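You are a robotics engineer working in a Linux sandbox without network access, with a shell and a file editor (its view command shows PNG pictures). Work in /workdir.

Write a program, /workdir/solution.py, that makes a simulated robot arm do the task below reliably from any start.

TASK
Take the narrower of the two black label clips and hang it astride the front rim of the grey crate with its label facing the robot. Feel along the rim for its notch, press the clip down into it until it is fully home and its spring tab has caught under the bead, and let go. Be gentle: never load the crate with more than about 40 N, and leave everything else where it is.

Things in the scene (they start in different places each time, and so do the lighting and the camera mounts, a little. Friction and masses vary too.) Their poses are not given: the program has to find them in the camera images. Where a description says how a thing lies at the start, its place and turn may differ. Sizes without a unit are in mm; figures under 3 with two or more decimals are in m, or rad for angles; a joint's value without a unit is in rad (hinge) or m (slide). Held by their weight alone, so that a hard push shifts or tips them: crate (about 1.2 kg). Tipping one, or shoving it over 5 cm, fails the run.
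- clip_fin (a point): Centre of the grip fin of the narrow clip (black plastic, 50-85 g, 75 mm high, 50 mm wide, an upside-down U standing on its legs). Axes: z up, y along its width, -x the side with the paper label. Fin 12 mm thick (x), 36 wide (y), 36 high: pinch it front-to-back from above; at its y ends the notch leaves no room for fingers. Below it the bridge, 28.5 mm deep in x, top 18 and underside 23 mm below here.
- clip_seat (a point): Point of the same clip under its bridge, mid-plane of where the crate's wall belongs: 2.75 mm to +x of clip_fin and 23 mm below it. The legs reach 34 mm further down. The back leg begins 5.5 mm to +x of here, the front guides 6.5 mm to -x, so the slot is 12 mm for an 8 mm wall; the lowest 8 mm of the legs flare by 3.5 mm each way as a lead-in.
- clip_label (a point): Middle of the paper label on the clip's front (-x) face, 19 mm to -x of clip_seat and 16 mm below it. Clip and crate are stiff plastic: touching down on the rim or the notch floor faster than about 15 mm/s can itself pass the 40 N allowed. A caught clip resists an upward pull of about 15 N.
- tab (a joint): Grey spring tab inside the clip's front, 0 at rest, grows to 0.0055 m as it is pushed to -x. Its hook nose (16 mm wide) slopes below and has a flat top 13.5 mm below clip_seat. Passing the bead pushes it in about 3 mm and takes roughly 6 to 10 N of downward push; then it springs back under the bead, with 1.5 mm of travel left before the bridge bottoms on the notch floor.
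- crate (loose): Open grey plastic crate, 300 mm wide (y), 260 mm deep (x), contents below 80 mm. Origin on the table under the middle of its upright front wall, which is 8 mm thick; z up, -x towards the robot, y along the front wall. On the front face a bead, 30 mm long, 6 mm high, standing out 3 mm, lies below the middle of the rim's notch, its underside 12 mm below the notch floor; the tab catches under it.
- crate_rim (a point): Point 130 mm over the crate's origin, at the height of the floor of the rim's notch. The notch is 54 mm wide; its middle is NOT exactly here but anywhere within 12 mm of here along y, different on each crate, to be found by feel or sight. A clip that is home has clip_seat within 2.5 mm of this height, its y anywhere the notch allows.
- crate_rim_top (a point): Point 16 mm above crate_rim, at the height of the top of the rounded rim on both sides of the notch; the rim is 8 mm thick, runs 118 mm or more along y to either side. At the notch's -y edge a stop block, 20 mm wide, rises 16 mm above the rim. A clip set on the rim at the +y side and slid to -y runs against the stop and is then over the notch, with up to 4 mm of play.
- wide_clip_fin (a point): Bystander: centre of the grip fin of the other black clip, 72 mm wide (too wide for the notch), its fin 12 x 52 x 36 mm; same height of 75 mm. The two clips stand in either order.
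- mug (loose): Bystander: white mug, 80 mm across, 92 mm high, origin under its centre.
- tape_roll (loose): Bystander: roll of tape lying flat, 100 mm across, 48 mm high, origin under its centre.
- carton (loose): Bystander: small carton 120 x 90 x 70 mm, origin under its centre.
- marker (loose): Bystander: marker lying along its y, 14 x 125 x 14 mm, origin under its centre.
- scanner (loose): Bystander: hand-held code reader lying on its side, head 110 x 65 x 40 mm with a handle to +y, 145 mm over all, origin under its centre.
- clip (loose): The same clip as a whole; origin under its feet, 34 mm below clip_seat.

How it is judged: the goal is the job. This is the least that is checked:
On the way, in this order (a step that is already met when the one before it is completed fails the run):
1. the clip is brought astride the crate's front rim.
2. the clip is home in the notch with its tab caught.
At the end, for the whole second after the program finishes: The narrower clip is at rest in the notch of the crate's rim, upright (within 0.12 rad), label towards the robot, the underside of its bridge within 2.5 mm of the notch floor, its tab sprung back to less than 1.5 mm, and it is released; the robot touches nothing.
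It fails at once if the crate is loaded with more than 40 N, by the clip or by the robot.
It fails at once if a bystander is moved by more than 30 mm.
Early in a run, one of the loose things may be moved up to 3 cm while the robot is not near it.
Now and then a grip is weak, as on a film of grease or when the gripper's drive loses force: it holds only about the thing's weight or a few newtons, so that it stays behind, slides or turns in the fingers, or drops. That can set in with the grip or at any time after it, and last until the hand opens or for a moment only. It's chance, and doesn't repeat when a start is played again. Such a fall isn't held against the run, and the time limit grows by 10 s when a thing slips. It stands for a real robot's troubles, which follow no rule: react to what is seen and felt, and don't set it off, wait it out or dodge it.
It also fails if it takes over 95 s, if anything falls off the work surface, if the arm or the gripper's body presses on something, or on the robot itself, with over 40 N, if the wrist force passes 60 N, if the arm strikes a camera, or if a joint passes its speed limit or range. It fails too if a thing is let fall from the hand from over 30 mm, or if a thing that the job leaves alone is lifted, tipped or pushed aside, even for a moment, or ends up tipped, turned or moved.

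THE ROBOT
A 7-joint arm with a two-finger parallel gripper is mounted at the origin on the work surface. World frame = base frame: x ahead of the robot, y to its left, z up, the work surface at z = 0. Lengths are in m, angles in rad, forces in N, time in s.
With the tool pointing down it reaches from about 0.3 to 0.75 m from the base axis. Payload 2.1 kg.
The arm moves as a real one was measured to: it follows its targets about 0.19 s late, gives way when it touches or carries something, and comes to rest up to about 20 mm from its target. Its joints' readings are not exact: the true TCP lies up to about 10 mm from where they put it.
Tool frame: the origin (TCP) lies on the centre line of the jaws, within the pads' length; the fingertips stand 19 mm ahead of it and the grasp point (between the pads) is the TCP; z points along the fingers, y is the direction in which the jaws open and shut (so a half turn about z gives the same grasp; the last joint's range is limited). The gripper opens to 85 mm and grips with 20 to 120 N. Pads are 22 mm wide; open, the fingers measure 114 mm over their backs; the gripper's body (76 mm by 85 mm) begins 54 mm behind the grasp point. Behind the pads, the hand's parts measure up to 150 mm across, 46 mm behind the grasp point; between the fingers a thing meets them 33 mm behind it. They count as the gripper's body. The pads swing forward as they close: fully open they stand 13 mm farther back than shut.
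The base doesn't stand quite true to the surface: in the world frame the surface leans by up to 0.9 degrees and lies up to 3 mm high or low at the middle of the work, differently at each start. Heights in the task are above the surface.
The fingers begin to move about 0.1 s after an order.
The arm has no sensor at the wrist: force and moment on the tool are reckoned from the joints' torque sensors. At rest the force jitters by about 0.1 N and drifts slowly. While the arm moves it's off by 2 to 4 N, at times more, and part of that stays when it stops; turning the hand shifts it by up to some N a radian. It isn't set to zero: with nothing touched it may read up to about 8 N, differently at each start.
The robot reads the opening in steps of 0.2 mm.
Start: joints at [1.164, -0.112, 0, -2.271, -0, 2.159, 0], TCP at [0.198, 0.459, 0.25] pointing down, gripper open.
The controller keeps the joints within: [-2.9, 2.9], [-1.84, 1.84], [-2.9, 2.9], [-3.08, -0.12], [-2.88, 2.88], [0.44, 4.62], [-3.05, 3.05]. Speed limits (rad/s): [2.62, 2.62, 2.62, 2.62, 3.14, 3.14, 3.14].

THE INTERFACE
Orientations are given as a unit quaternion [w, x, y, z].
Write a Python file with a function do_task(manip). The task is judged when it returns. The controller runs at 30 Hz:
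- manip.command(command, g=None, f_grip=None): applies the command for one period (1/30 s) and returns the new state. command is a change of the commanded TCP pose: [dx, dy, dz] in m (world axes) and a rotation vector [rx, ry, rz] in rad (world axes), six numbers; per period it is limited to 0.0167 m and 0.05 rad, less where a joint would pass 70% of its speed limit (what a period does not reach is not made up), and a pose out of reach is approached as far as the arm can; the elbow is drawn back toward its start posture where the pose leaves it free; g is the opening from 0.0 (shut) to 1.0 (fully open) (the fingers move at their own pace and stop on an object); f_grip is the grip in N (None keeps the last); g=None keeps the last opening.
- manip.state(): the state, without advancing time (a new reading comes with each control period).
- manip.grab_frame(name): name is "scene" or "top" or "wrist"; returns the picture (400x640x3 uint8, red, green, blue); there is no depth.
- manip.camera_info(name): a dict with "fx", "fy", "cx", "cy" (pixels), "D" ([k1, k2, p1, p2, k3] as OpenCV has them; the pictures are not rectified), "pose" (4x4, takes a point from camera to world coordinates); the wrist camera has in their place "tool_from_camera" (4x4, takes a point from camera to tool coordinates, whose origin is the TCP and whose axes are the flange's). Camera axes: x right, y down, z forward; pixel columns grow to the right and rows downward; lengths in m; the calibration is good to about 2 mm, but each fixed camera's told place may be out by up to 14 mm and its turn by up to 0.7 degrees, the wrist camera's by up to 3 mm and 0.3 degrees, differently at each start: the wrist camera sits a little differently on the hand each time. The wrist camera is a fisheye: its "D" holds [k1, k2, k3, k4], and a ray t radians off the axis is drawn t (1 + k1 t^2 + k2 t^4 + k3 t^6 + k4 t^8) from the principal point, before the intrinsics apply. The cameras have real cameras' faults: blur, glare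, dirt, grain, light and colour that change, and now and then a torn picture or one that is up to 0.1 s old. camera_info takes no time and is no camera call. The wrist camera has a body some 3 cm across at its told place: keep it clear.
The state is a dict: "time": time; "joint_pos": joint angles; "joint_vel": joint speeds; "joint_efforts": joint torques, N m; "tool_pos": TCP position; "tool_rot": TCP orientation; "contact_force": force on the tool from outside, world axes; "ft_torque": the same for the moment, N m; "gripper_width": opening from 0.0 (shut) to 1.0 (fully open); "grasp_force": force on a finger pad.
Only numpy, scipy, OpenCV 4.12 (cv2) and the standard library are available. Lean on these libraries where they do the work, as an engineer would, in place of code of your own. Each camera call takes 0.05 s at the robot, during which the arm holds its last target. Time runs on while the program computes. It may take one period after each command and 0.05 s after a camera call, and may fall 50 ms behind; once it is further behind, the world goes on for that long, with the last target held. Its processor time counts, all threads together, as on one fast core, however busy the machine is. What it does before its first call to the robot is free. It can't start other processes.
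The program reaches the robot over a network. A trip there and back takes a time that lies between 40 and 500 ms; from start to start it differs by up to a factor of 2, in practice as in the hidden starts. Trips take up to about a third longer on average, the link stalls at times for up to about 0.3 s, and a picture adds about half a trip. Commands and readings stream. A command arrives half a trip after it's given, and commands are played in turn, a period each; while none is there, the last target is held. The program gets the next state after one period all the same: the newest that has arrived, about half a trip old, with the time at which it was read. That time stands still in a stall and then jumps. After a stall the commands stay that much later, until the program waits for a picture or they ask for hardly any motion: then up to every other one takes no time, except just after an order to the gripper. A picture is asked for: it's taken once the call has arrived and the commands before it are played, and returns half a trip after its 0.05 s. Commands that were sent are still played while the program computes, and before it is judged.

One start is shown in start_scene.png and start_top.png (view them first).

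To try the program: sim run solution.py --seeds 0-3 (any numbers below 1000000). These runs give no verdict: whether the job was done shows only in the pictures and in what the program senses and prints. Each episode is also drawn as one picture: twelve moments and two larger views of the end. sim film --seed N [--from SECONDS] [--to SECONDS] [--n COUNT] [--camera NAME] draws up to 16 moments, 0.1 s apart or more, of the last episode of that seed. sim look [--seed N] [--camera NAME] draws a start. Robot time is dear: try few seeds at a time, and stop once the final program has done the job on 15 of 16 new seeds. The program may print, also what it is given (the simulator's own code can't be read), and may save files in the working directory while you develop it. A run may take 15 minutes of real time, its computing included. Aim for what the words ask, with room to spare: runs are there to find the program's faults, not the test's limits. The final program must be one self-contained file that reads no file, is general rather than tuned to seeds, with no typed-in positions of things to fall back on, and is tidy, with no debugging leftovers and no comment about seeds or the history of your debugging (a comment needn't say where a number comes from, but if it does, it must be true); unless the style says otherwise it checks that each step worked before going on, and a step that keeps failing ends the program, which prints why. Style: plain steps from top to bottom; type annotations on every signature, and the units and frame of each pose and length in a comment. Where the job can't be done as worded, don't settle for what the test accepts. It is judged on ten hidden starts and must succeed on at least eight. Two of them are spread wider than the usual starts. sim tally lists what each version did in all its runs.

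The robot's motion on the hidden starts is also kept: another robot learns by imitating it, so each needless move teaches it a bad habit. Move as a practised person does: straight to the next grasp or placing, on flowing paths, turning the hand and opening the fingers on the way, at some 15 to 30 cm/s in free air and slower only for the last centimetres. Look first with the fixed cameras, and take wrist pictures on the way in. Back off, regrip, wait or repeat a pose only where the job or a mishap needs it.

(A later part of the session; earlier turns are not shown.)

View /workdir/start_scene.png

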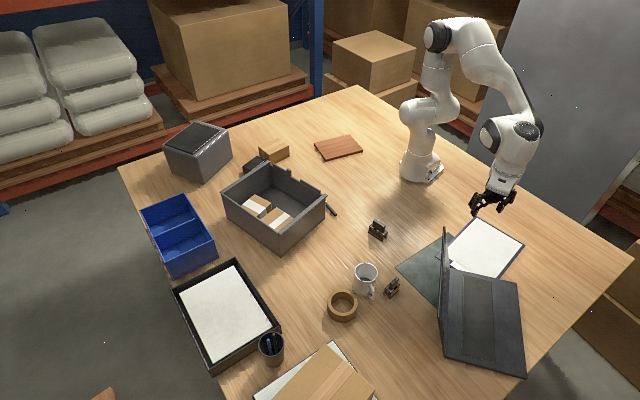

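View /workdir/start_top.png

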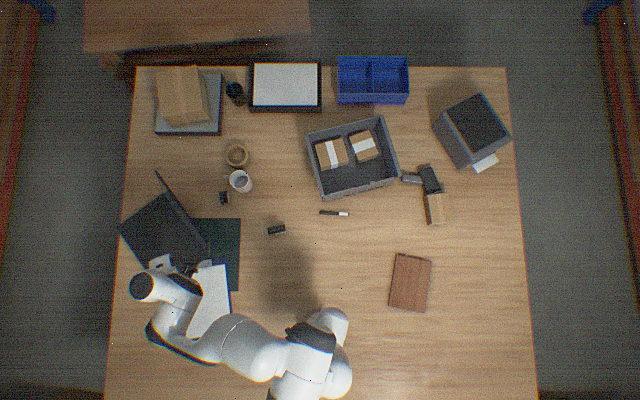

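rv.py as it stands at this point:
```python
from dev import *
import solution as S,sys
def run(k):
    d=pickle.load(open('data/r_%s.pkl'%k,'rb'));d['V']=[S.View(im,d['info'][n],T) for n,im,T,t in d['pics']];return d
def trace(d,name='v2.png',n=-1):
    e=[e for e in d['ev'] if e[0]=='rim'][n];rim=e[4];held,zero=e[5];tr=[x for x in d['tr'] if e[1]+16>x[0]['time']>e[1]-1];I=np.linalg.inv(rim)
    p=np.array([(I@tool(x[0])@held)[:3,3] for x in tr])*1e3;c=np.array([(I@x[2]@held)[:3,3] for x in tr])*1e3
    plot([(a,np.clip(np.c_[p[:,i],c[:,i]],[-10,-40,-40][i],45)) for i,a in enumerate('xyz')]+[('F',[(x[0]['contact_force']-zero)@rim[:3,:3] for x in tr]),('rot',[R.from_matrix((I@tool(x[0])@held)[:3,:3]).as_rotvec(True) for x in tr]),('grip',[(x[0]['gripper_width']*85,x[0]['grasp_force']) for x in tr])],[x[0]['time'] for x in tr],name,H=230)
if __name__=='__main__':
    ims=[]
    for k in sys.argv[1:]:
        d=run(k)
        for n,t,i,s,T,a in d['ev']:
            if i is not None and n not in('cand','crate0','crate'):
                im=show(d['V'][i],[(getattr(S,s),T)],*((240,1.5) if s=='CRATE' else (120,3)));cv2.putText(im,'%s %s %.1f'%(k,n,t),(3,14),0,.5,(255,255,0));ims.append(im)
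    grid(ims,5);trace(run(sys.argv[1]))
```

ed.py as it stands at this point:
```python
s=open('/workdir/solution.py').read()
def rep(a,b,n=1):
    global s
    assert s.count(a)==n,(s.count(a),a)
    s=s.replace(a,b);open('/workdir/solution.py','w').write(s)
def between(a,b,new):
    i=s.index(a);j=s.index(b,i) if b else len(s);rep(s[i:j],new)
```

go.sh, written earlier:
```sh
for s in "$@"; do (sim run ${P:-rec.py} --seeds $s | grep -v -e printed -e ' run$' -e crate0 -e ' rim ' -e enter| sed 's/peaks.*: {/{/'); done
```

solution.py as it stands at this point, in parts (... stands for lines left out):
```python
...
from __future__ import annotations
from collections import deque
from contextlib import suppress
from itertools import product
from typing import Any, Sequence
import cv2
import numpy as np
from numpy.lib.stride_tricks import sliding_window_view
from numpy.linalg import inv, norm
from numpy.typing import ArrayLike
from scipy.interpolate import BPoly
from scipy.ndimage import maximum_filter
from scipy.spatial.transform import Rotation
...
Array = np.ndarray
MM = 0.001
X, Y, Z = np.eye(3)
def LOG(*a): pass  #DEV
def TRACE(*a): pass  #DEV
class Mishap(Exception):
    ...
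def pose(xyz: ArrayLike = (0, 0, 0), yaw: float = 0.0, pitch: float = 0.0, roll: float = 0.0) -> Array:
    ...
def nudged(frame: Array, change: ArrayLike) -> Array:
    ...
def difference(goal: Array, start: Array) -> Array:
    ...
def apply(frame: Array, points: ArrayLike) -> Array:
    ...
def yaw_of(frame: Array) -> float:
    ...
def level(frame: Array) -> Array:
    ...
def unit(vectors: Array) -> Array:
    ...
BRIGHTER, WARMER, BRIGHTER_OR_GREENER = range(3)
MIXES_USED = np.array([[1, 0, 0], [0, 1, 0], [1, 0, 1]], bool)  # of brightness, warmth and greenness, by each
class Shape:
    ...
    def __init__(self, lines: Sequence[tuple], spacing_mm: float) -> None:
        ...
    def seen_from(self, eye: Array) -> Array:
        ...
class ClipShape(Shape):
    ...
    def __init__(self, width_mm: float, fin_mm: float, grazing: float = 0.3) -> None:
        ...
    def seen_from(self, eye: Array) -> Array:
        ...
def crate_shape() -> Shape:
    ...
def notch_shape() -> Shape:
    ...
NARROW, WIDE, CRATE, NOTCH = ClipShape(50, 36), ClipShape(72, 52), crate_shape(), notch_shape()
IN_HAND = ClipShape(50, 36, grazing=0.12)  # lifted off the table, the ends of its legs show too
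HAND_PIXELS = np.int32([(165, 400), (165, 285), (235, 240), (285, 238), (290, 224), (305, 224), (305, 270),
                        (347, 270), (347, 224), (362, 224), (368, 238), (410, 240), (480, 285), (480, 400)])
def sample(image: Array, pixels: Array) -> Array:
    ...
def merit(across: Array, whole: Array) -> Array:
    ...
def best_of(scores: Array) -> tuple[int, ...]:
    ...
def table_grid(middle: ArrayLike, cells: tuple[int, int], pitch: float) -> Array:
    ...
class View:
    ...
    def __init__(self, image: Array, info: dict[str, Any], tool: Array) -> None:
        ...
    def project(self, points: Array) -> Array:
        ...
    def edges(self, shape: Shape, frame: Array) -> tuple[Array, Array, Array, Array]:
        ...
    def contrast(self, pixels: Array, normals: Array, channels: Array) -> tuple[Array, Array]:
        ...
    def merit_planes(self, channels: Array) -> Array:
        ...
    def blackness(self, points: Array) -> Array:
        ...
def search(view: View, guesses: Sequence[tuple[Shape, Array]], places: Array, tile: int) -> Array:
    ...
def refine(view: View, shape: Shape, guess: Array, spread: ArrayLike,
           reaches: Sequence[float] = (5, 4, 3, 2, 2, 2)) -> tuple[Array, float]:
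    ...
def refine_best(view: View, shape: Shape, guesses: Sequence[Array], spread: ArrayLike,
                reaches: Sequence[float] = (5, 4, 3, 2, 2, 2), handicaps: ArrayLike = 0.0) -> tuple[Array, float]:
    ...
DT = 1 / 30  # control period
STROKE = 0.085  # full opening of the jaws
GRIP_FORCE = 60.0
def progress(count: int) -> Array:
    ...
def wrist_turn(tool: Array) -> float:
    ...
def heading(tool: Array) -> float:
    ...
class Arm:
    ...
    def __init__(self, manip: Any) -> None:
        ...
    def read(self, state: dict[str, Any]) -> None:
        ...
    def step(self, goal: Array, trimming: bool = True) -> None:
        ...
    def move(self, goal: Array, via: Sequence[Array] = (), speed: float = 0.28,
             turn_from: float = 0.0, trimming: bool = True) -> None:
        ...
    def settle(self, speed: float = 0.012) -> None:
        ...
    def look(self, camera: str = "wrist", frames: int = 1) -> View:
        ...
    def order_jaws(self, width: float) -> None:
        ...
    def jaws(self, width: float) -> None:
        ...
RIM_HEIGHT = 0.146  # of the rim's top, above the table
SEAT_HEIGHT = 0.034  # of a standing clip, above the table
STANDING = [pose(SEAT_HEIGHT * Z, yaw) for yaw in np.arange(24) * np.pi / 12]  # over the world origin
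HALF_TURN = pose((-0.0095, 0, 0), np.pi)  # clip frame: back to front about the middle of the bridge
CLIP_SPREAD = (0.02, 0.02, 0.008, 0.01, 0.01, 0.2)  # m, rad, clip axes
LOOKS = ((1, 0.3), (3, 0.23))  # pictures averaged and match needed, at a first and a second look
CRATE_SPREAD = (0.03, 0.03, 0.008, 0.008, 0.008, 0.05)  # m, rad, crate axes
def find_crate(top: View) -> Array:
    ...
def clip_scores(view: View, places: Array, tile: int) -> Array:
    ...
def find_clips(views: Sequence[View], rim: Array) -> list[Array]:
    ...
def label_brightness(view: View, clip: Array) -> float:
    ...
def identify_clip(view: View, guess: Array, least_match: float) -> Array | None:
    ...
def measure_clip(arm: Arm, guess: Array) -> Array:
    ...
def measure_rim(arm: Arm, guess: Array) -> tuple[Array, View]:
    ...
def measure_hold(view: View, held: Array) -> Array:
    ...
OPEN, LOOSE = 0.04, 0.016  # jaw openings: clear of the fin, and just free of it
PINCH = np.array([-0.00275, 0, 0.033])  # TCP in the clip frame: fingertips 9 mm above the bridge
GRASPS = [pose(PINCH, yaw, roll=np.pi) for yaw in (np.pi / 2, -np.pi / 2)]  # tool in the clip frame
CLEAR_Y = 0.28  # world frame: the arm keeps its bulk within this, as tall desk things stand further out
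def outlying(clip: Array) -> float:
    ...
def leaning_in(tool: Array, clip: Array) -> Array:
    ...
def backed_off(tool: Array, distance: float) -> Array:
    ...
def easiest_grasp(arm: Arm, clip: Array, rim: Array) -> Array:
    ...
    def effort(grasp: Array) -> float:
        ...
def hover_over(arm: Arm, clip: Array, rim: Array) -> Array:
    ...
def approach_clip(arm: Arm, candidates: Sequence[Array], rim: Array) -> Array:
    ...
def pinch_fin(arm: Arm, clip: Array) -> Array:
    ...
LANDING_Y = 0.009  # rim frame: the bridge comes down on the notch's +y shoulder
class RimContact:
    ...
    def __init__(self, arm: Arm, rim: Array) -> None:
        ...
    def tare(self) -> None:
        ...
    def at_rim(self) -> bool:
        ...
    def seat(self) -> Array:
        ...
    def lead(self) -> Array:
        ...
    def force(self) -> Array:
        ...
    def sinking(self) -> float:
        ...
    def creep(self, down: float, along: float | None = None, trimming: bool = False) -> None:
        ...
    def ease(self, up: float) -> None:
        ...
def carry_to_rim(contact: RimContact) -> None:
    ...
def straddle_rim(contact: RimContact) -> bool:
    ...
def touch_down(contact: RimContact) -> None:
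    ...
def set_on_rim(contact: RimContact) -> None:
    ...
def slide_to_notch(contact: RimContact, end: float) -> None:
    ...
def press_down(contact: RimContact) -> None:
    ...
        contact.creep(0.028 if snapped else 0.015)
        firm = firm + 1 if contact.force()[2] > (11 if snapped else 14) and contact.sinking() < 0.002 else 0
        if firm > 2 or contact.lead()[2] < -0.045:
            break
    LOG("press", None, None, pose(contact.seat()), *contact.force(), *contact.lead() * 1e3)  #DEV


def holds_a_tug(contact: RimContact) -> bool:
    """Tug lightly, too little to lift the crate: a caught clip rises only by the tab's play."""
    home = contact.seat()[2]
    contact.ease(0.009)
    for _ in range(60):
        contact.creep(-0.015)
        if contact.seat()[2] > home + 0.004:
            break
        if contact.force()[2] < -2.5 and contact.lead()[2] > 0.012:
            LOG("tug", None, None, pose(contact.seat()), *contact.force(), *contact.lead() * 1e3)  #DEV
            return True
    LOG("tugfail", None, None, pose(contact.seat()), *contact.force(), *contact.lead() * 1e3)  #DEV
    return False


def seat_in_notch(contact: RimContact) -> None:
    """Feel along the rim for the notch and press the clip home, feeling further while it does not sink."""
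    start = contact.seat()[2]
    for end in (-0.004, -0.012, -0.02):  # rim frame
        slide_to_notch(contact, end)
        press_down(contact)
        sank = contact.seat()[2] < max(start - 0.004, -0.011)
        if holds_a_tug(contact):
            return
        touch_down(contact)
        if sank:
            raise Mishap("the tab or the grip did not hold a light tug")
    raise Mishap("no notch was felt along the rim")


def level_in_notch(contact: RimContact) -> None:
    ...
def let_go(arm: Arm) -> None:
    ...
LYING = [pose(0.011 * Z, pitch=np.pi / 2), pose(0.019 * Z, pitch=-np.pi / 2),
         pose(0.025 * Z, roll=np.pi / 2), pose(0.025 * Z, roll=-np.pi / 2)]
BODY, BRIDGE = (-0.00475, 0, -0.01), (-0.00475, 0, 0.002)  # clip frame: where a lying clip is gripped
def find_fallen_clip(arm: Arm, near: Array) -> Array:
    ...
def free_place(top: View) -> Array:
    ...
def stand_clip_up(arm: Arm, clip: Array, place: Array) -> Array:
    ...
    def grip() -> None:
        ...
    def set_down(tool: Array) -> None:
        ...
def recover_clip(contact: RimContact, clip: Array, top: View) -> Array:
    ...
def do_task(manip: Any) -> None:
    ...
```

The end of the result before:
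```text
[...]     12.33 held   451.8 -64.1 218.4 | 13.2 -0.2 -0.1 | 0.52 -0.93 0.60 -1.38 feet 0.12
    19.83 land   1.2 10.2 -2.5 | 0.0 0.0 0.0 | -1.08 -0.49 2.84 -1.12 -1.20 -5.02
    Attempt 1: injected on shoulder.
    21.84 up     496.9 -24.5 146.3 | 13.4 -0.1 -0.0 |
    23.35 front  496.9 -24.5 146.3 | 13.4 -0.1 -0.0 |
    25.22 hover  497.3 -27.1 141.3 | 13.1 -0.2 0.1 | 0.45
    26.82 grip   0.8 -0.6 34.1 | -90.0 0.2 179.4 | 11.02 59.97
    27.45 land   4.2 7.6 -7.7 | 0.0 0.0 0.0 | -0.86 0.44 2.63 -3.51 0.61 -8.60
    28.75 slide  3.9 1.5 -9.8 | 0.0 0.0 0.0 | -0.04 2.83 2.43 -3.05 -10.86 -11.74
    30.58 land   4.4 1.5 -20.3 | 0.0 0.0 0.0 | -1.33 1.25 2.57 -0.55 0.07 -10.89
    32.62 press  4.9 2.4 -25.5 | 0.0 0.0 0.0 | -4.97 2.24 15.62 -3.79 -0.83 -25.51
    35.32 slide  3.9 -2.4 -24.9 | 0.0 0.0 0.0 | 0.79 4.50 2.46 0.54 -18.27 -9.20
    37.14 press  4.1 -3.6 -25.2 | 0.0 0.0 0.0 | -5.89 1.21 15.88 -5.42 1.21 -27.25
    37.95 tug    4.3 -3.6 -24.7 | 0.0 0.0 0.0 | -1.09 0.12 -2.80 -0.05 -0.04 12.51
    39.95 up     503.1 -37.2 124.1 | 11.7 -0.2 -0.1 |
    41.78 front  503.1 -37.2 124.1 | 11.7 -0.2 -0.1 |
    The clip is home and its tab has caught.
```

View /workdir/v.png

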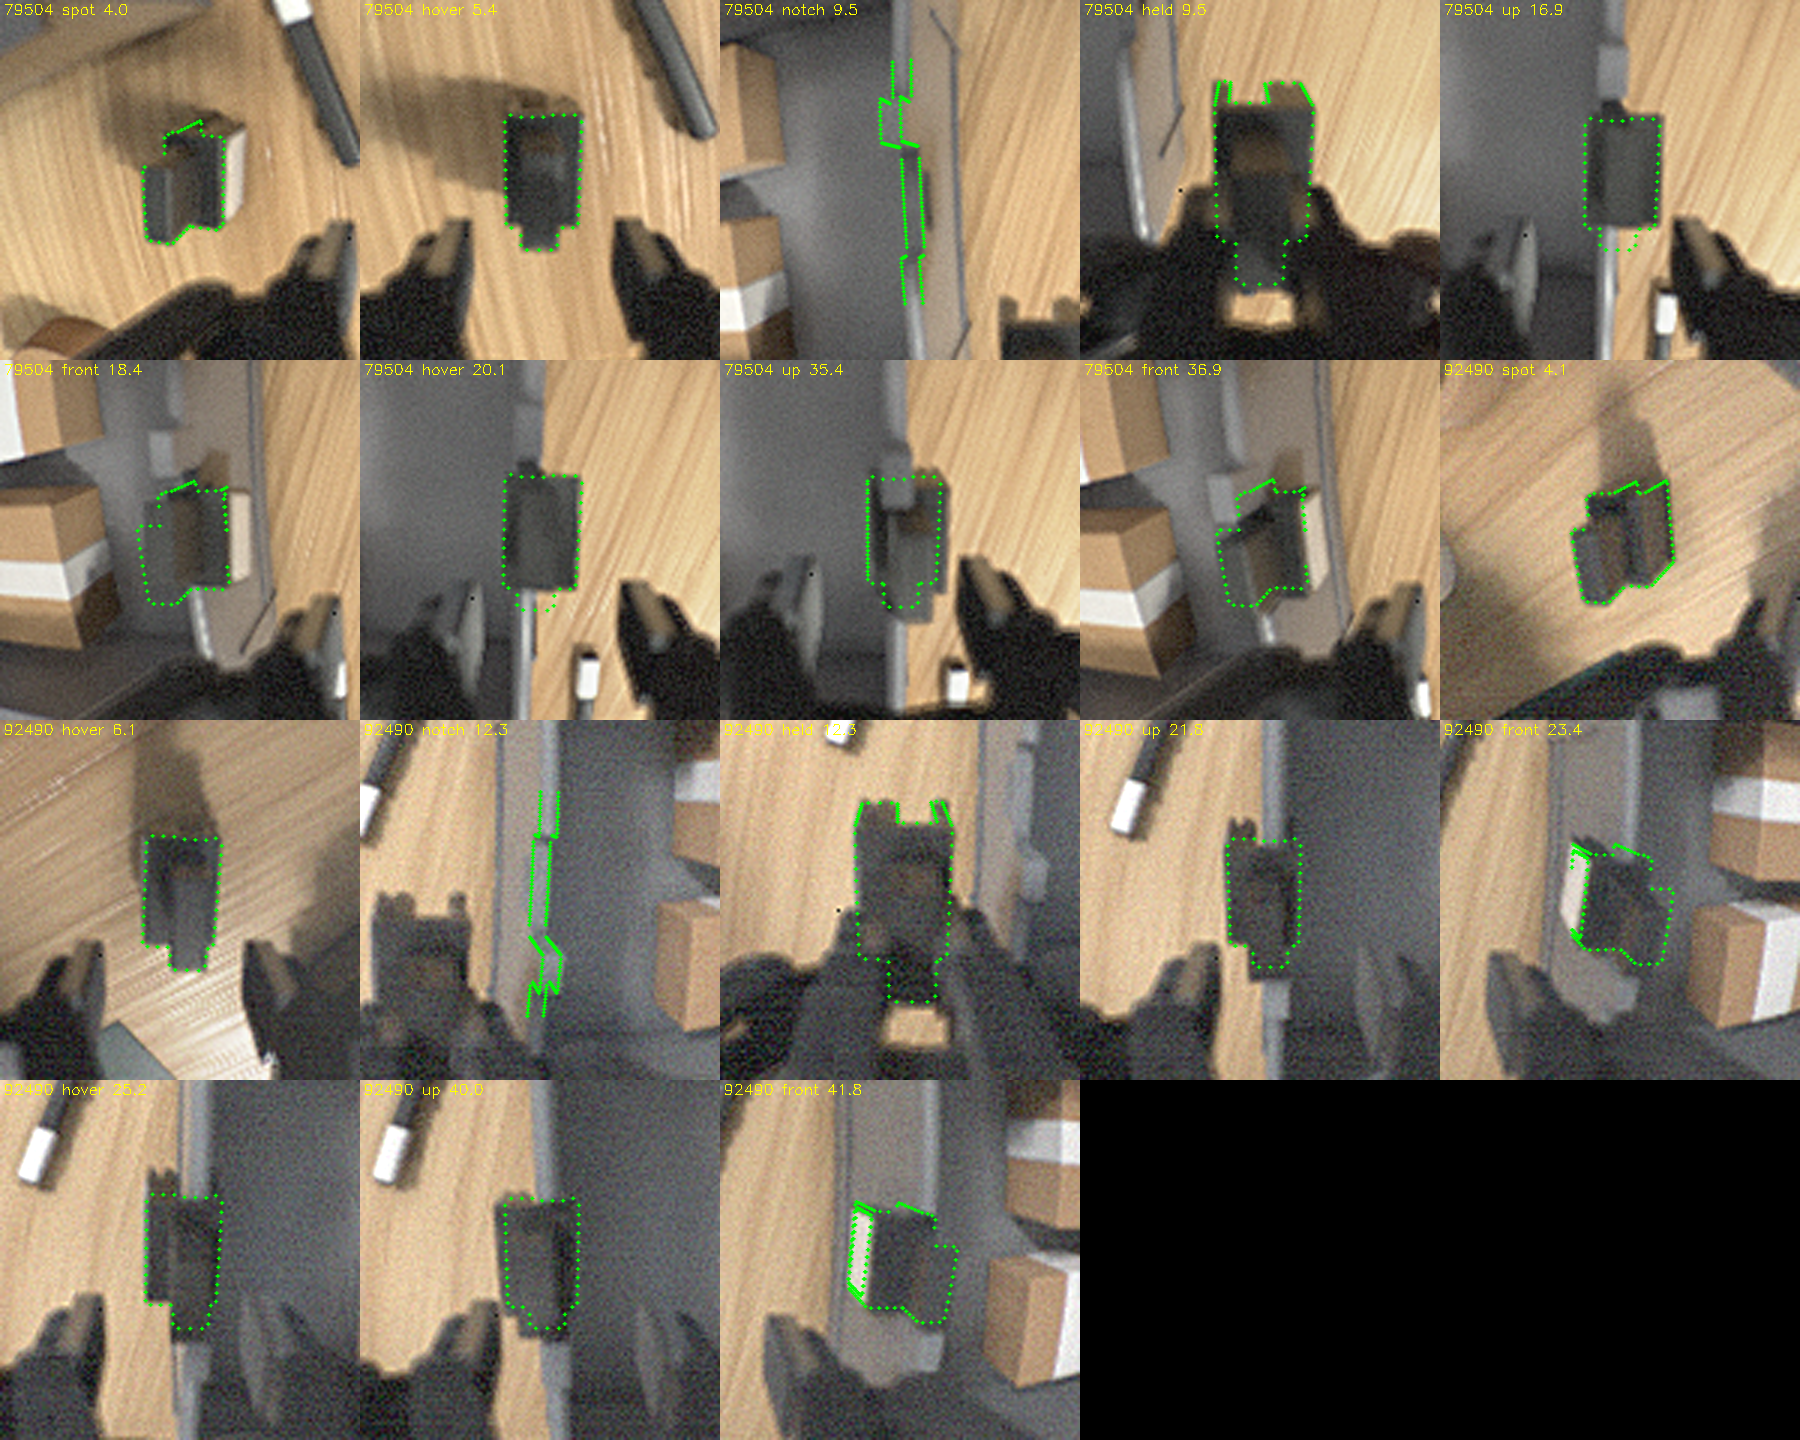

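```bash
cd /workdir && export OPENBLAS_NUM_THREADS=1 && cp data/r_79504.pkl data/r_levA.pkl; cp data/r_92490.pkl data/r_levB.pkl; cat > t10.py <<'E'
from rv import *
import time
from itertools import product
ims=[]
for k in sys.argv[1:]:
    d=run(k)
    for n,t,i,s,T,a in d['ev']:
        if n in('up','hover','hung') and T[2,3]>.1:
            v=d['V'][i];t0=time.time();g=S.level(T);g[2,3]=[e for e in d['ev'] if e[0]=='rim'][-1][4][2,3]-.012
            places=S.table_grid(g[:2,3],(32,32),.001)
            rolls=[S.pose(g[2,3]*S.Z,S.yaw_of(g),roll=r) for r in np.linspace(-.3,.3,7)]
            sc=S.search(v,list(product([S.IN_HAND],rolls)),places,32)
            fits=[S.refine(v,S.IN_HAND,S.nudged(r,places[S.best_of(x)]),(.005,.005,.005,.03,.03,.03),(3,2,2)) for r,x in zip(rolls,sc)]
            c,m=max(fits,key=lambda f:f[1])
            print(k,n,round(t,1),np.round([f[1] for f in fits],2),'roll %.2f z %.1f'%(c[2,1],(c[2,3]-g[2,3]-.012)*1e3),round(time.time()-t0,2))
            ims.append(show(v,[(S.IN_HAND,c)],120,3))
grid(ims,5)
E
python3 t10.py tiltA tiltB levA levB
```

```text
tiltA hover 23.7 [0.34 0.37 0.39 0.47 0.71 0.7  0.68] roll 0.13 z -5.4 0.09
tiltA hover 35.7 [0.38 0.42 0.5  0.54 0.71 0.75 0.71] roll 0.19 z -8.8 0.06
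tiltB hover 22.0 [0.37 0.38 0.27 0.51 0.54 0.55 0.53] roll 0.21 z -5.4 0.05
tiltB hover 32.4 [0.43 0.37 0.44 0.51 0.52 0.53 0.5 ] roll 0.21 z -9.6 0.03
levA up 16.9 [0.37 0.36 0.39 0.46 0.69 0.73 0.72] roll 0.20 z -3.2 0.06
levA hover 20.1 [0.32 0.33 0.34 0.38 0.63 0.71 0.69] roll 0.20 z -5.1 0.04
levA up 35.4 [0.51 0.54 0.56 0.6  0.61 0.56 0.58] roll 0.06 z -9.3 0.04
levB up 21.8 [0.38 0.39 0.43 0.5  0.51 0.53 0.51] roll 0.21 z -7.3 0.04
levB hover 25.2 [0.47 0.37 0.44 0.55 0.58 0.59 0.55] roll 0.20 z -5.5 0.03
levB up 40.0 [0.38 0.41 0.45 0.34 0.28 0.27 0.25] roll -0.09 z -9.0 0.03
```

```bash
cd /workdir && export OPENBLAS_NUM_THREADS=1 && python3 - <<'E'
from ed import *
between("def holds_a_tug","def seat_in_notch",'''def holds_a_tug(contact: RimContact) -> bool:
    """Tug lightly, too little to lift the crate: a caught clip rises only by the tab's play."""
    home = contact.seat()[2]
    contact.ease(0.009)
    for _ in range(60):
        contact.creep(-0.015)
        rise, pull = contact.seat()[2] - home, -contact.force()[2]
        if rise > 0.004:
            break
        if pull > (2.5 if rise > 0.0012 else 4.5) and contact.lead()[2] > 0.012:
            LOG("tug", None, None, pose(contact.seat()), *contact.force(), *contact.lead() * 1e3)  #DEV
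            return True
    LOG("tugfail", None, None, pose(contact.seat()), *contact.force(), *contact.lead() * 1e3)  #DEV
    return False


''')
open('norm2.py','w').write(open('shoulder.py').read().replace("len(n)==1","len(n)==0"))
E
P=norm2.py bash go.sh 13-14; python3 t10.py 79504 92490 levA levB; python3 - <<'E'
from rv import *
ims=[]
for k in ('79504','levA','92490','levB'):
    d=run(k)
    for n,t,i,s,T,a in d['ev'][-2:]:
        v=d['V'][i];u,w=v.project(T[:3,3]).astype(int)
        im=cv2.resize(v.image[w-55:w+55,u-55:u+55].astype('u1'),None,fx=4,fy=4,interpolation=cv2.INTER_CUBIC);cv2.putText(im,k+n,(3,14),0,.5,(255,255,0));ims.append(im)
grid(ims,4)
E
```

View /workdir/v.png

```text
seed 13: ran (25.26 s, 1.38 s of it while the program computed)
  {'wrist_N': 16.62, 'joint_speed': 0.29}
    key 79504
     3.85 spot   527.6 103.7 34.2 | -8.4 0.1 -0.0 | 0.61 wide 0.38
     3.85 label  525.8 102.1 38.0 | -9.1 0.2 -0.2 | 0.35 3.03
     5.25 hover  526.0 99.6 34.8 | -7.4 -0.2 -0.1 | 0.79
     6.98 grip   -2.4 0.7 33.4 | 89.5 -0.1 -179.4 | 11.02 60.31
     9.42 notch  568.3 -161.8 150.1 | 17.1 0.1 -0.5 | 0.41 6.23
     9.49 held   500.3 -115.8 215.0 | 15.6 -0.7 0.5 | 0.46 -0.97 -0.82 -1.36 feet 0.11
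    14.93 land   -2.5 10.1 -3.6 | 0.0 0.0 0.0 | -0.67 -0.20 2.54 2.46 -0.79 -7.76
    16.12 slide  -3.3 2.2 -6.5 | 0.0 0.0 0.0 | 0.78 0.82 -0.07 3.63 -8.50 -1.86
    18.76 press  -3.0 3.2 -18.8 | 0.0 0.0 0.0 | -3.75 1.94 12.72 -1.17 -0.91 -23.26
    19.86 tug    -2.6 2.5 -17.0 | 0.0 0.0 0.0 | -1.17 -0.20 -2.97 -0.26 0.59 16.23
    22.25 up     565.0 -160.2 133.1 | 17.1 -0.7 0.4 |
    23.93 front  565.0 -160.2 133.1 | 17.1 -0.7 0.4 |
    The clip is home and its tab has caught.
seed 14: ran (30.13 s, 1.32 s of it while the program computed)
  {'wrist_N': 17.81, 'joint_speed': 0.53}
    key 92490
     3.88 spot   512.0 263.1 34.3 | -122.1 -0.1 0.1 | 0.56 wide 0.31
     3.88 label  516.5 268.8 33.3 | 57.9 -0.3 -0.3 | 0.42 1.00
     5.82 hover  513.2 260.8 36.2 | -123.4 0.1 0.0 | 0.60
     7.47 grip   -1.6 -0.4 35.7 | -90.2 -0.3 -179.2 | 10.85 60.08
    12.06 notch  498.2 -34.4 148.6 | 13.3 -0.8 -0.3 | 0.44 4.77
    12.12 held   452.3 -63.7 218.2 | 13.2 -0.1 -0.1 | 0.53 -0.66 0.45 -1.18 feet 0.12
    19.43 land   1.0 10.1 -0.1 | 0.0 0.0 0.0 | -0.20 -0.44 2.52 -1.00 -1.14 -11.33
    20.46 slide  0.8 4.0 -2.2 | 0.0 0.0 0.0 | -0.85 0.76 0.34 -0.57 -8.27 -12.83
    23.89 press  1.1 3.9 -13.7 | 0.0 0.0 0.0 | -4.94 0.50 13.20 -2.14 0.10 -26.85
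    24.93 tug    1.3 3.9 -12.8 | 0.0 0.0 0.0 | -0.92 -1.20 -4.63 -0.95 -0.01 15.66
    26.97 up     498.5 -30.3 135.7 | 13.7 -0.4 0.1 |
    28.80 front  498.5 -30.3 135.7 | 13.7 -0.4 0.1 |
    The clip is home and its tab has caught.
79504 up 22.2 [0.55 0.58 0.6  0.64 0.71 0.58 0.56] roll 0.09 z -11.3 0.1
92490 up 27.0 [0.44 0.41 0.5  0.35 0.35 0.33 0.29] roll -0.09 z -13.1 0.05
levA up 16.9 [0.37 0.36 0.39 0.46 0.69 0.73 0.72] roll 0.20 z -3.2 0.07
levA hover 20.1 [0.32 0.33 0.34 0.38 0.63 0.71 0.69] roll 0.20 z -5.1 0.05
levA up 35.4 [0.51 0.54 0.56 0.6  0.61 0.56 0.58] roll 0.06 z -9.3 0.08
levB up 21.8 [0.38 0.39 0.43 0.5  0.51 0.53 0.51] roll 0.21 z -7.3 0.07
levB hover 25.2 [0.47 0.37 0.44 0.55 0.58 0.59 0.55] roll 0.20 z -5.5 0.05
levB up 40.0 [0.38 0.41 0.45 0.34 0.28 0.27 0.25] roll -0.09 z -9.0 0.04
```

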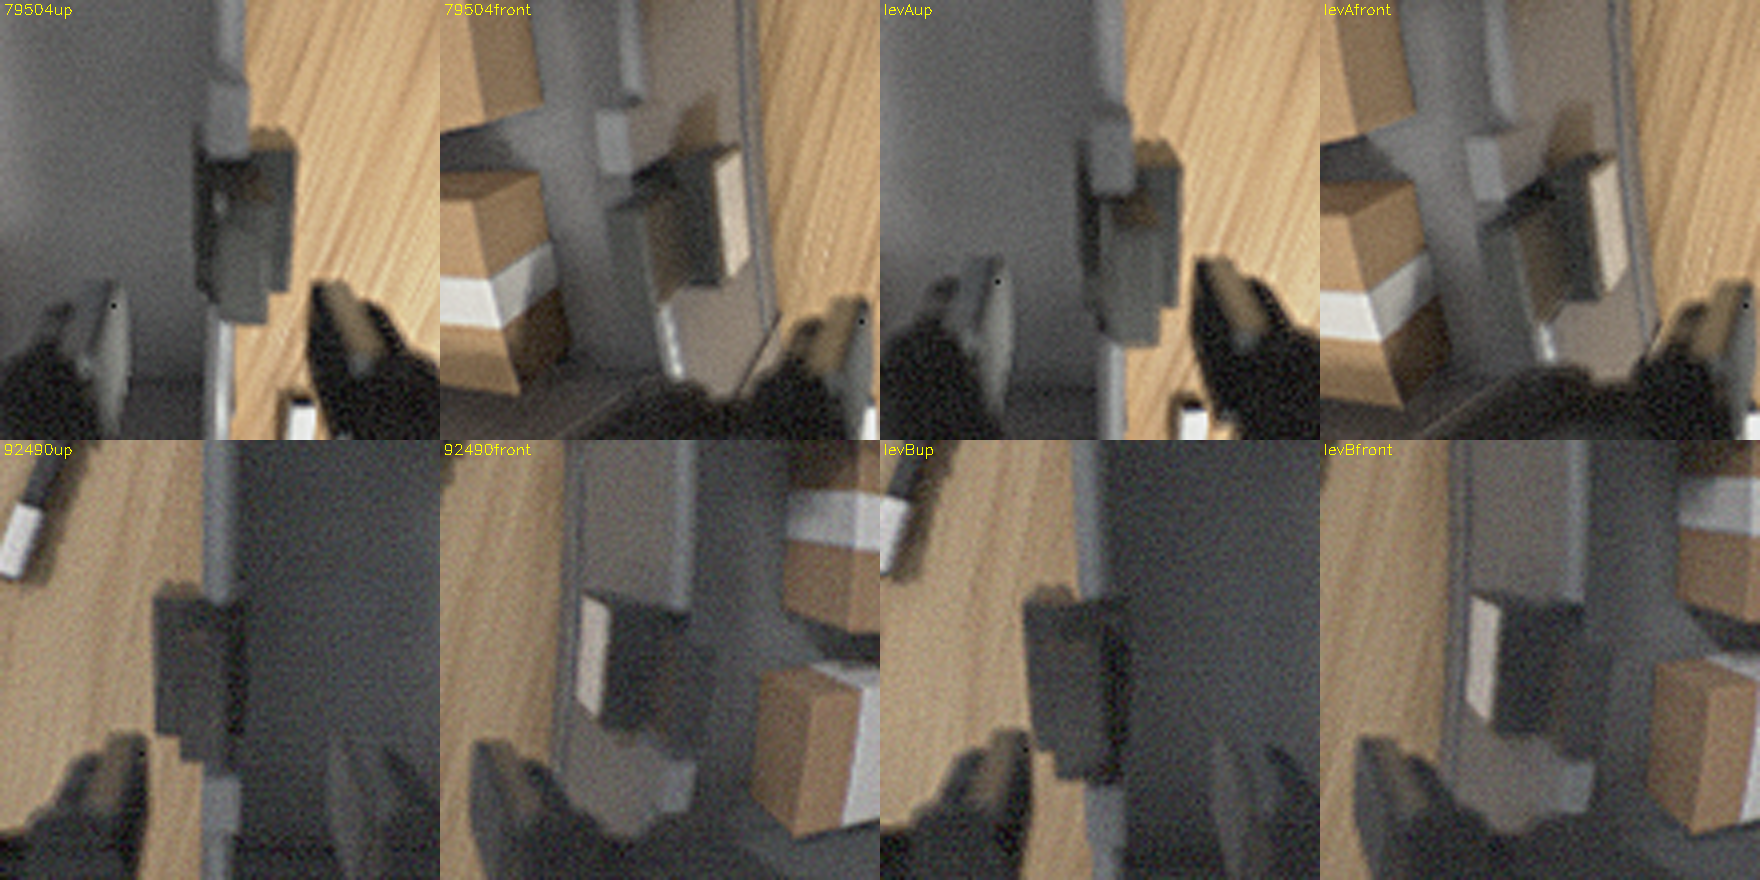

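```bash
cd /workdir && export OPENBLAS_NUM_THREADS=1 && python3 - <<'E'
from rv import *
import glob,os
for f in sorted(glob.glob('data/r_*.pkl'),key=os.path.getmtime):
    d=pickle.load(open(f,'rb'))
    print(f[7:-4],[(e[0],round(float(e[4][2,3]*1e3),1),round(float(e[5][2]),1)) for e in d['ev'] if e[0] in('land','press','tug','tugfail')])
trace(run('92490'))
E
```

View /workdir/v2.png

```text
37122 [('land', -7.3, 3.4), ('press', -22.6, 17.0), ('tug', -20.8, -3.6)]
52969 [('land', -8.6, 3.0), ('press', -22.3, 14.4), ('tug', -21.6, -3.0)]
30874 [('land', -6.3, 4.0), ('press', -22.7, 14.0), ('tug', -20.6, -3.3)]
99940 [('land', -2.7, 5.0), ('press', -16.9, 14.5), ('tug', -15.7, -3.3)]
04449 [('land', -0.3, 3.8), ('press', -16.7, 13.1), ('tug', -14.6, -2.6)]
23663 [('land', -3.4, 4.0), ('press', -17.6, 12.8), ('tug', -16.6, -2.5)]
02034 [('land', 4.1, 3.0), ('press', -12.2, 11.9), ('tug', -10.0, -3.7)]
02014 [('land', -0.3, 3.3), ('press', -16.4, 12.9), ('tug', -14.3, -3.7)]
75577 [('land', -4.9, 4.7), ('press', -18.2, 12.6), ('tug', -17.4, -2.6)]
55825 [('land', 12.2, 8.8), ('land', 13.0, 2.6), ('press', 12.1, 15.0), ('press', -1.9, 12.4), ('tug', -0.5, -2.7)]
98428 [('land', -1.7, 3.6), ('press', -17.9, 12.9), ('tug', -15.9, -2.9)]
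03141 [('land', -16.0, 2.6), ('press', -27.0, 13.3), ('tug', -25.0, -2.6)]
82404 [('land', -0.5, 2.6), ('press', -15.2, 13.3), ('tug', -13.7, -2.9)]
29936 [('land', -3.5, 2.5), ('press', -18.0, 13.0), ('tug', -16.8, -2.8)]
35082 [('land', -0.9, 3.1), ('press', -15.4, 13.1), ('tug', -14.3, -2.6)]
13114 [('land', 1.0, 2.5), ('press', -14.7, 12.5), ('tug', -13.2, -2.5)]
35129 [('land', -6.0, 2.6), ('press', -22.0, 12.8), ('tug', -19.8, -3.5)]
01404 [('land', 4.0, 3.3), ('press', -2.8, 15.1), ('tug', -1.1, -2.6)]
tiltA [('land', -4.9, 2.5), ('land', -2.0, 2.7), ('press', -9.6, 14.8), ('tug', -8.5, -2.7), ('land', -8.7, 2.6), ('land', -7.0, 2.7), ('press', -7.8, 14.6), ('tug', -7.0, -2.5)]
tiltB [('land', -0.9, 3.0), ('land', -8.6, 3.3), ('press', -14.3, 15.1), ('tug', -13.3, -2.6), ('land', -13.5, 2.7), ('land', -8.8, 2.8), ('press', -9.6, 15.1), ('tug', -8.6, -2.6)]
levA [('land', -3.5, 2.5), ('land', -2.2, 2.6), ('land', -26.3, 2.7), ('press', -26.7, 15.3), ('press', -26.4, 15.0), ('tug', -25.9, -2.8)]
levB [('land', -2.5, 2.8), ('land', -7.7, 2.6), ('land', -20.3, 2.6), ('press', -25.5, 15.6), ('press', -25.2, 15.9), ('tug', -24.7, -2.8)]
79504 [('land', -3.6, 2.5), ('press', -18.8, 12.7), ('tug', -17.0, -3.0)]
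92490 [('land', -0.1, 2.5), ('press', -13.7, 13.2), ('tug', -12.8, -4.6)]
```

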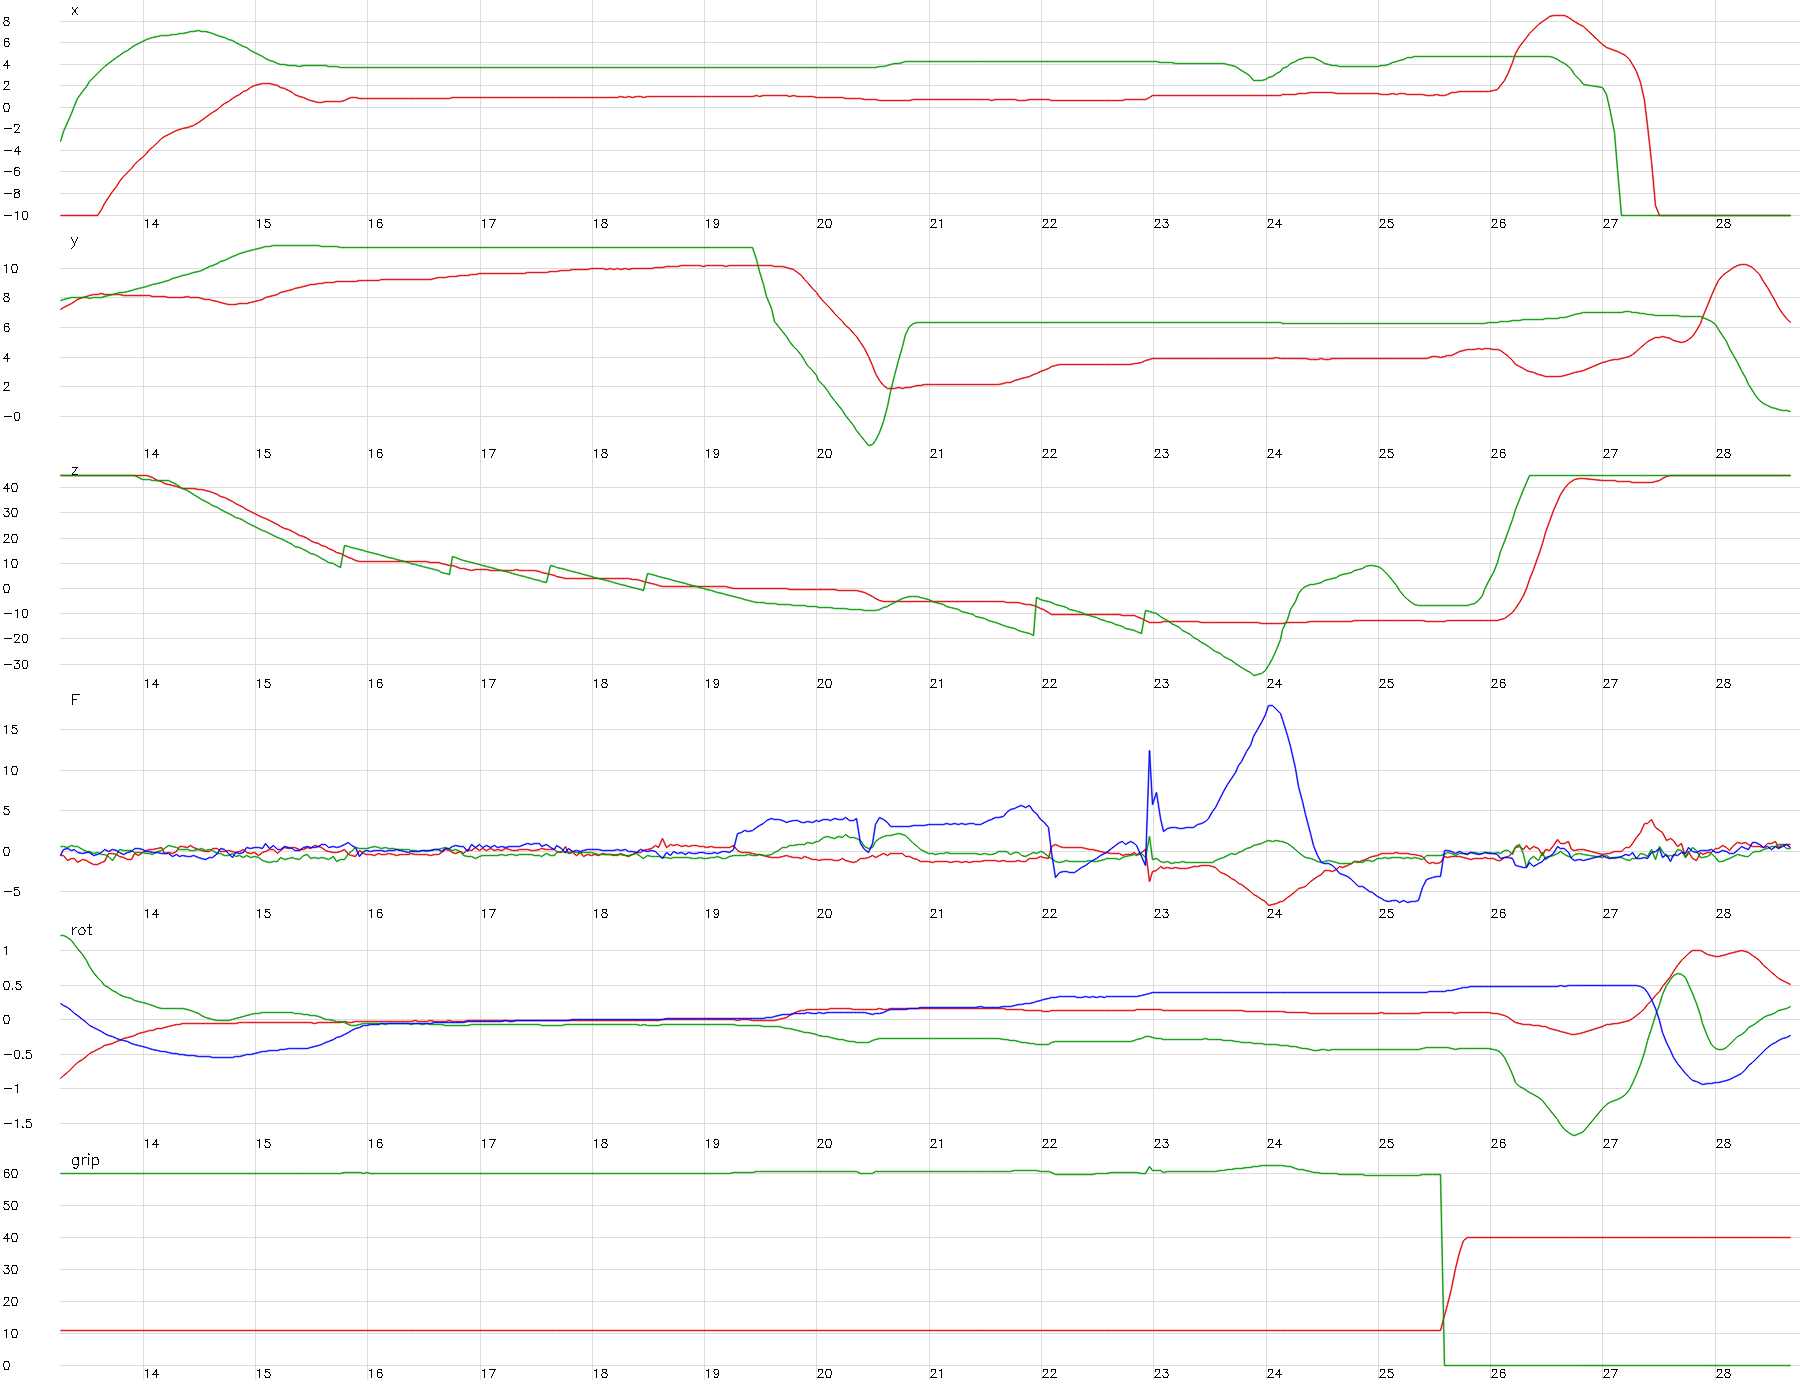

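```bash
cd /workdir && export OPENBLAS_NUM_THREADS=1 && cat > t11.py <<'E'
from rv import *
import glob,os
rows=[]
for f in (['data/r_%s.pkl'%k for k in sys.argv[1:]] or sorted(glob.glob('data/r_[0-9]*.pkl'),key=os.path.getmtime)):
    d=run(f[7:-4]);E={e[0]:e for e in d['ev']}
    if 'tug' not in E: continue
    rim=E['rim'][4];held=E['rim'][5][0]
    z=lambda n:E[n][4][2,3]*1e3
    tp=E['press'][1];tr=[x[0] for x in d['tr'] if tp-.5<x[0]['time']<tp+.15]
    F=np.array([s['contact_force'] for s in tr]);M=np.array([s['ft_torque'] for s in tr]);T=tool(tr[-1])
    rad=S.unit(T[:3,3]*[1,1,0]);lever=np.polyfit(F[:,2],M@rad,1)[0]*1e3
    v=d['V'][E['crate'][2]];c,m=S.refine(v,S.CRATE,E['crate'][4],(.03,.03,.02,.05,.05,.05))
    h,mh=S.refine(v,S.IN_HAND,E['held'][4],(.004,.002,.002,.05,.002,.005))
    hr=R.from_matrix((np.linalg.inv(v.tool@held)@h)[:3,:3]).as_rotvec(True)[0]
    rot=R.from_matrix((np.linalg.inv(rim)@T@held)[:3,:3]).as_rotvec(True)
    rows.append((z('land')-z('press'),f[7:-4],'rise %.1f lever %5.1f y %.1f x %.1f sign %2d lean %5.1f crate roll %.1f (free %.1f pitch %.1f) heldroll %.1f handrot %.1f %.1f %.1f rimxy %d %d yaw %d'%(z('tug')-z('press'),lever,E['press'][4][1,3]*1e3,E['press'][4][0,3]*1e3,np.sign(held[0,1]),np.degrees(held[2,1]),np.degrees(E['crate'][4][2,1]),np.degrees(c[2,1]),-np.degrees(c[2,0]),hr,*rot,*rim[:2,3]*1e3,np.degrees(S.yaw_of(rim)))))
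for r in sorted(rows):print('%.1f'%r[0],*r[1:])
E
python3 t11.py
```

```text
6.8 01404 rise 1.7 lever -26.4 y 1.1 x 0.3 sign -1 lean   0.1 crate roll -0.3 (free -1.5 pitch -2.0) heldroll 0.7 handrot 0.6 -0.2 0.3 rimxy 544 9 yaw -9
10.9 03141 rise 1.9 lever -30.2 y -0.7 x 2.5 sign -1 lean  -8.1 crate roll -0.3 (free -1.3 pitch 0.2) heldroll 0.4 handrot -0.7 -0.5 0.0 rimxy 470 -172 yaw -3
13.3 75577 rise 0.8 lever -14.5 y 2.8 x -1.0 sign  1 lean  -1.3 crate roll -0.3 (free -1.4 pitch -1.6) heldroll -0.7 handrot 0.0 -0.3 0.2 rimxy 485 -186 yaw 13
13.6 92490 rise 0.8 lever  23.9 y 3.9 x 1.1 sign -1 lean  -0.3 crate roll -0.3 (free -1.7 pitch -0.9) heldroll 1.6 handrot 0.1 -0.4 0.4 rimxy 498 -34 yaw 13
13.7 52969 rise 0.7 lever  -4.0 y -2.2 x -4.1 sign  1 lean  -0.0 crate roll -0.2 (free -0.8 pitch 0.2) heldroll 2.4 handrot 0.2 -0.5 -0.1 rimxy 642 -117 yaw 17
14.2 23663 rise 1.0 lever  -8.9 y 1.7 x -3.1 sign  1 lean  -0.0 crate roll -0.4 (free -1.1 pitch -0.6) heldroll -0.0 handrot 1.0 -0.2 0.1 rimxy 596 -124 yaw -13
14.2 99940 rise 1.2 lever  -8.4 y 6.1 x 0.5 sign -1 lean  -0.0 crate roll -0.3 (free -1.5 pitch -0.6) heldroll 1.4 handrot -0.0 -1.0 -0.8 rimxy 532 -32 yaw 10
14.5 29936 rise 1.2 lever -36.2 y 1.7 x -1.5 sign -1 lean -11.0 crate roll -0.4 (free -1.1 pitch -0.9) heldroll 0.8 handrot 1.0 -0.0 0.2 rimxy 547 10 yaw -9
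14.5 35082 rise 1.1 lever -15.5 y -1.2 x -2.6 sign  1 lean  -0.9 crate roll -0.1 (free -0.6 pitch -1.2) heldroll 0.3 handrot -0.0 -0.3 0.1 rimxy 512 -216 yaw -14
14.7 82404 rise 1.5 lever  19.7 y 0.4 x -2.0 sign  1 lean   6.2 crate roll -0.5 (free -2.2 pitch -0.9) heldroll -0.4 handrot 0.2 -0.7 0.0 rimxy 518 -139 yaw 8
14.9 55825 rise 1.4 lever  59.3 y -5.5 x -1.3 sign  1 lean   7.8 crate roll -0.3 (free -1.4 pitch -1.5) heldroll 1.4 handrot 0.4 -1.2 0.3 rimxy 588 57 yaw -4
15.2 79504 rise 1.8 lever  -3.7 y 3.2 x -3.0 sign  1 lean   0.1 crate roll -0.5 (free -2.3 pitch 0.1) heldroll -1.8 handrot 0.5 -0.6 -0.0 rimxy 568 -161 yaw 17
15.3 37122 rise 1.8 lever -28.8 y 6.6 x -2.9 sign  1 lean  -0.0 crate roll -0.1 (free 0.7 pitch -1.4) heldroll 0.2 handrot 0.0 -1.1 0.5 rimxy 607 -168 yaw -15
15.7 13114 rise 1.4 lever  -5.3 y -0.6 x -1.6 sign  1 lean   0.0 crate roll -0.4 (free -1.8 pitch -1.0) heldroll -1.0 handrot 0.7 -0.3 0.5 rimxy 558 -18 yaw -8
16.0 35129 rise 2.2 lever  16.9 y 1.8 x -1.1 sign -1 lean  -0.3 crate roll -0.2 (free -1.1 pitch -0.4) heldroll 0.4 handrot -0.1 -0.3 -0.7 rimxy 574 -147 yaw -11
16.1 02014 rise 2.1 lever   9.2 y 4.5 x -1.6 sign  1 lean   4.1 crate roll -0.3 (free -1.3 pitch -0.5) heldroll -1.6 handrot 0.6 -0.4 0.3 rimxy 553 -160 yaw -15
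16.2 98428 rise 2.0 lever  23.2 y -0.1 x -2.1 sign  1 lean  10.1 crate roll 0.2 (free 0.9 pitch -1.5) heldroll -1.7 handrot 0.5 -0.9 -0.1 rimxy 508 -25 yaw -8
16.3 02034 rise 2.2 lever  10.1 y -1.9 x -0.8 sign  1 lean   0.8 crate roll -0.1 (free -0.8 pitch -1.1) heldroll -0.9 handrot 0.6 -0.5 -0.9 rimxy 598 -152 yaw -1
16.3 30874 rise 2.0 lever  12.6 y -13.2 x 1.1 sign -1 lean  -0.0 crate roll -0.1 (free -1.1 pitch -1.5) heldroll 0.9 handrot -0.2 -0.8 -1.4 rimxy 620 -157 yaw 3
16.4 04449 rise 2.1 lever  15.6 y 1.9 x -1.1 sign -1 lean  -0.1 crate roll -0.3 (free -1.1 pitch -0.9) heldroll 0.0 handrot 0.2 -0.4 0.3 rimxy 527 -109 yaw -6
```

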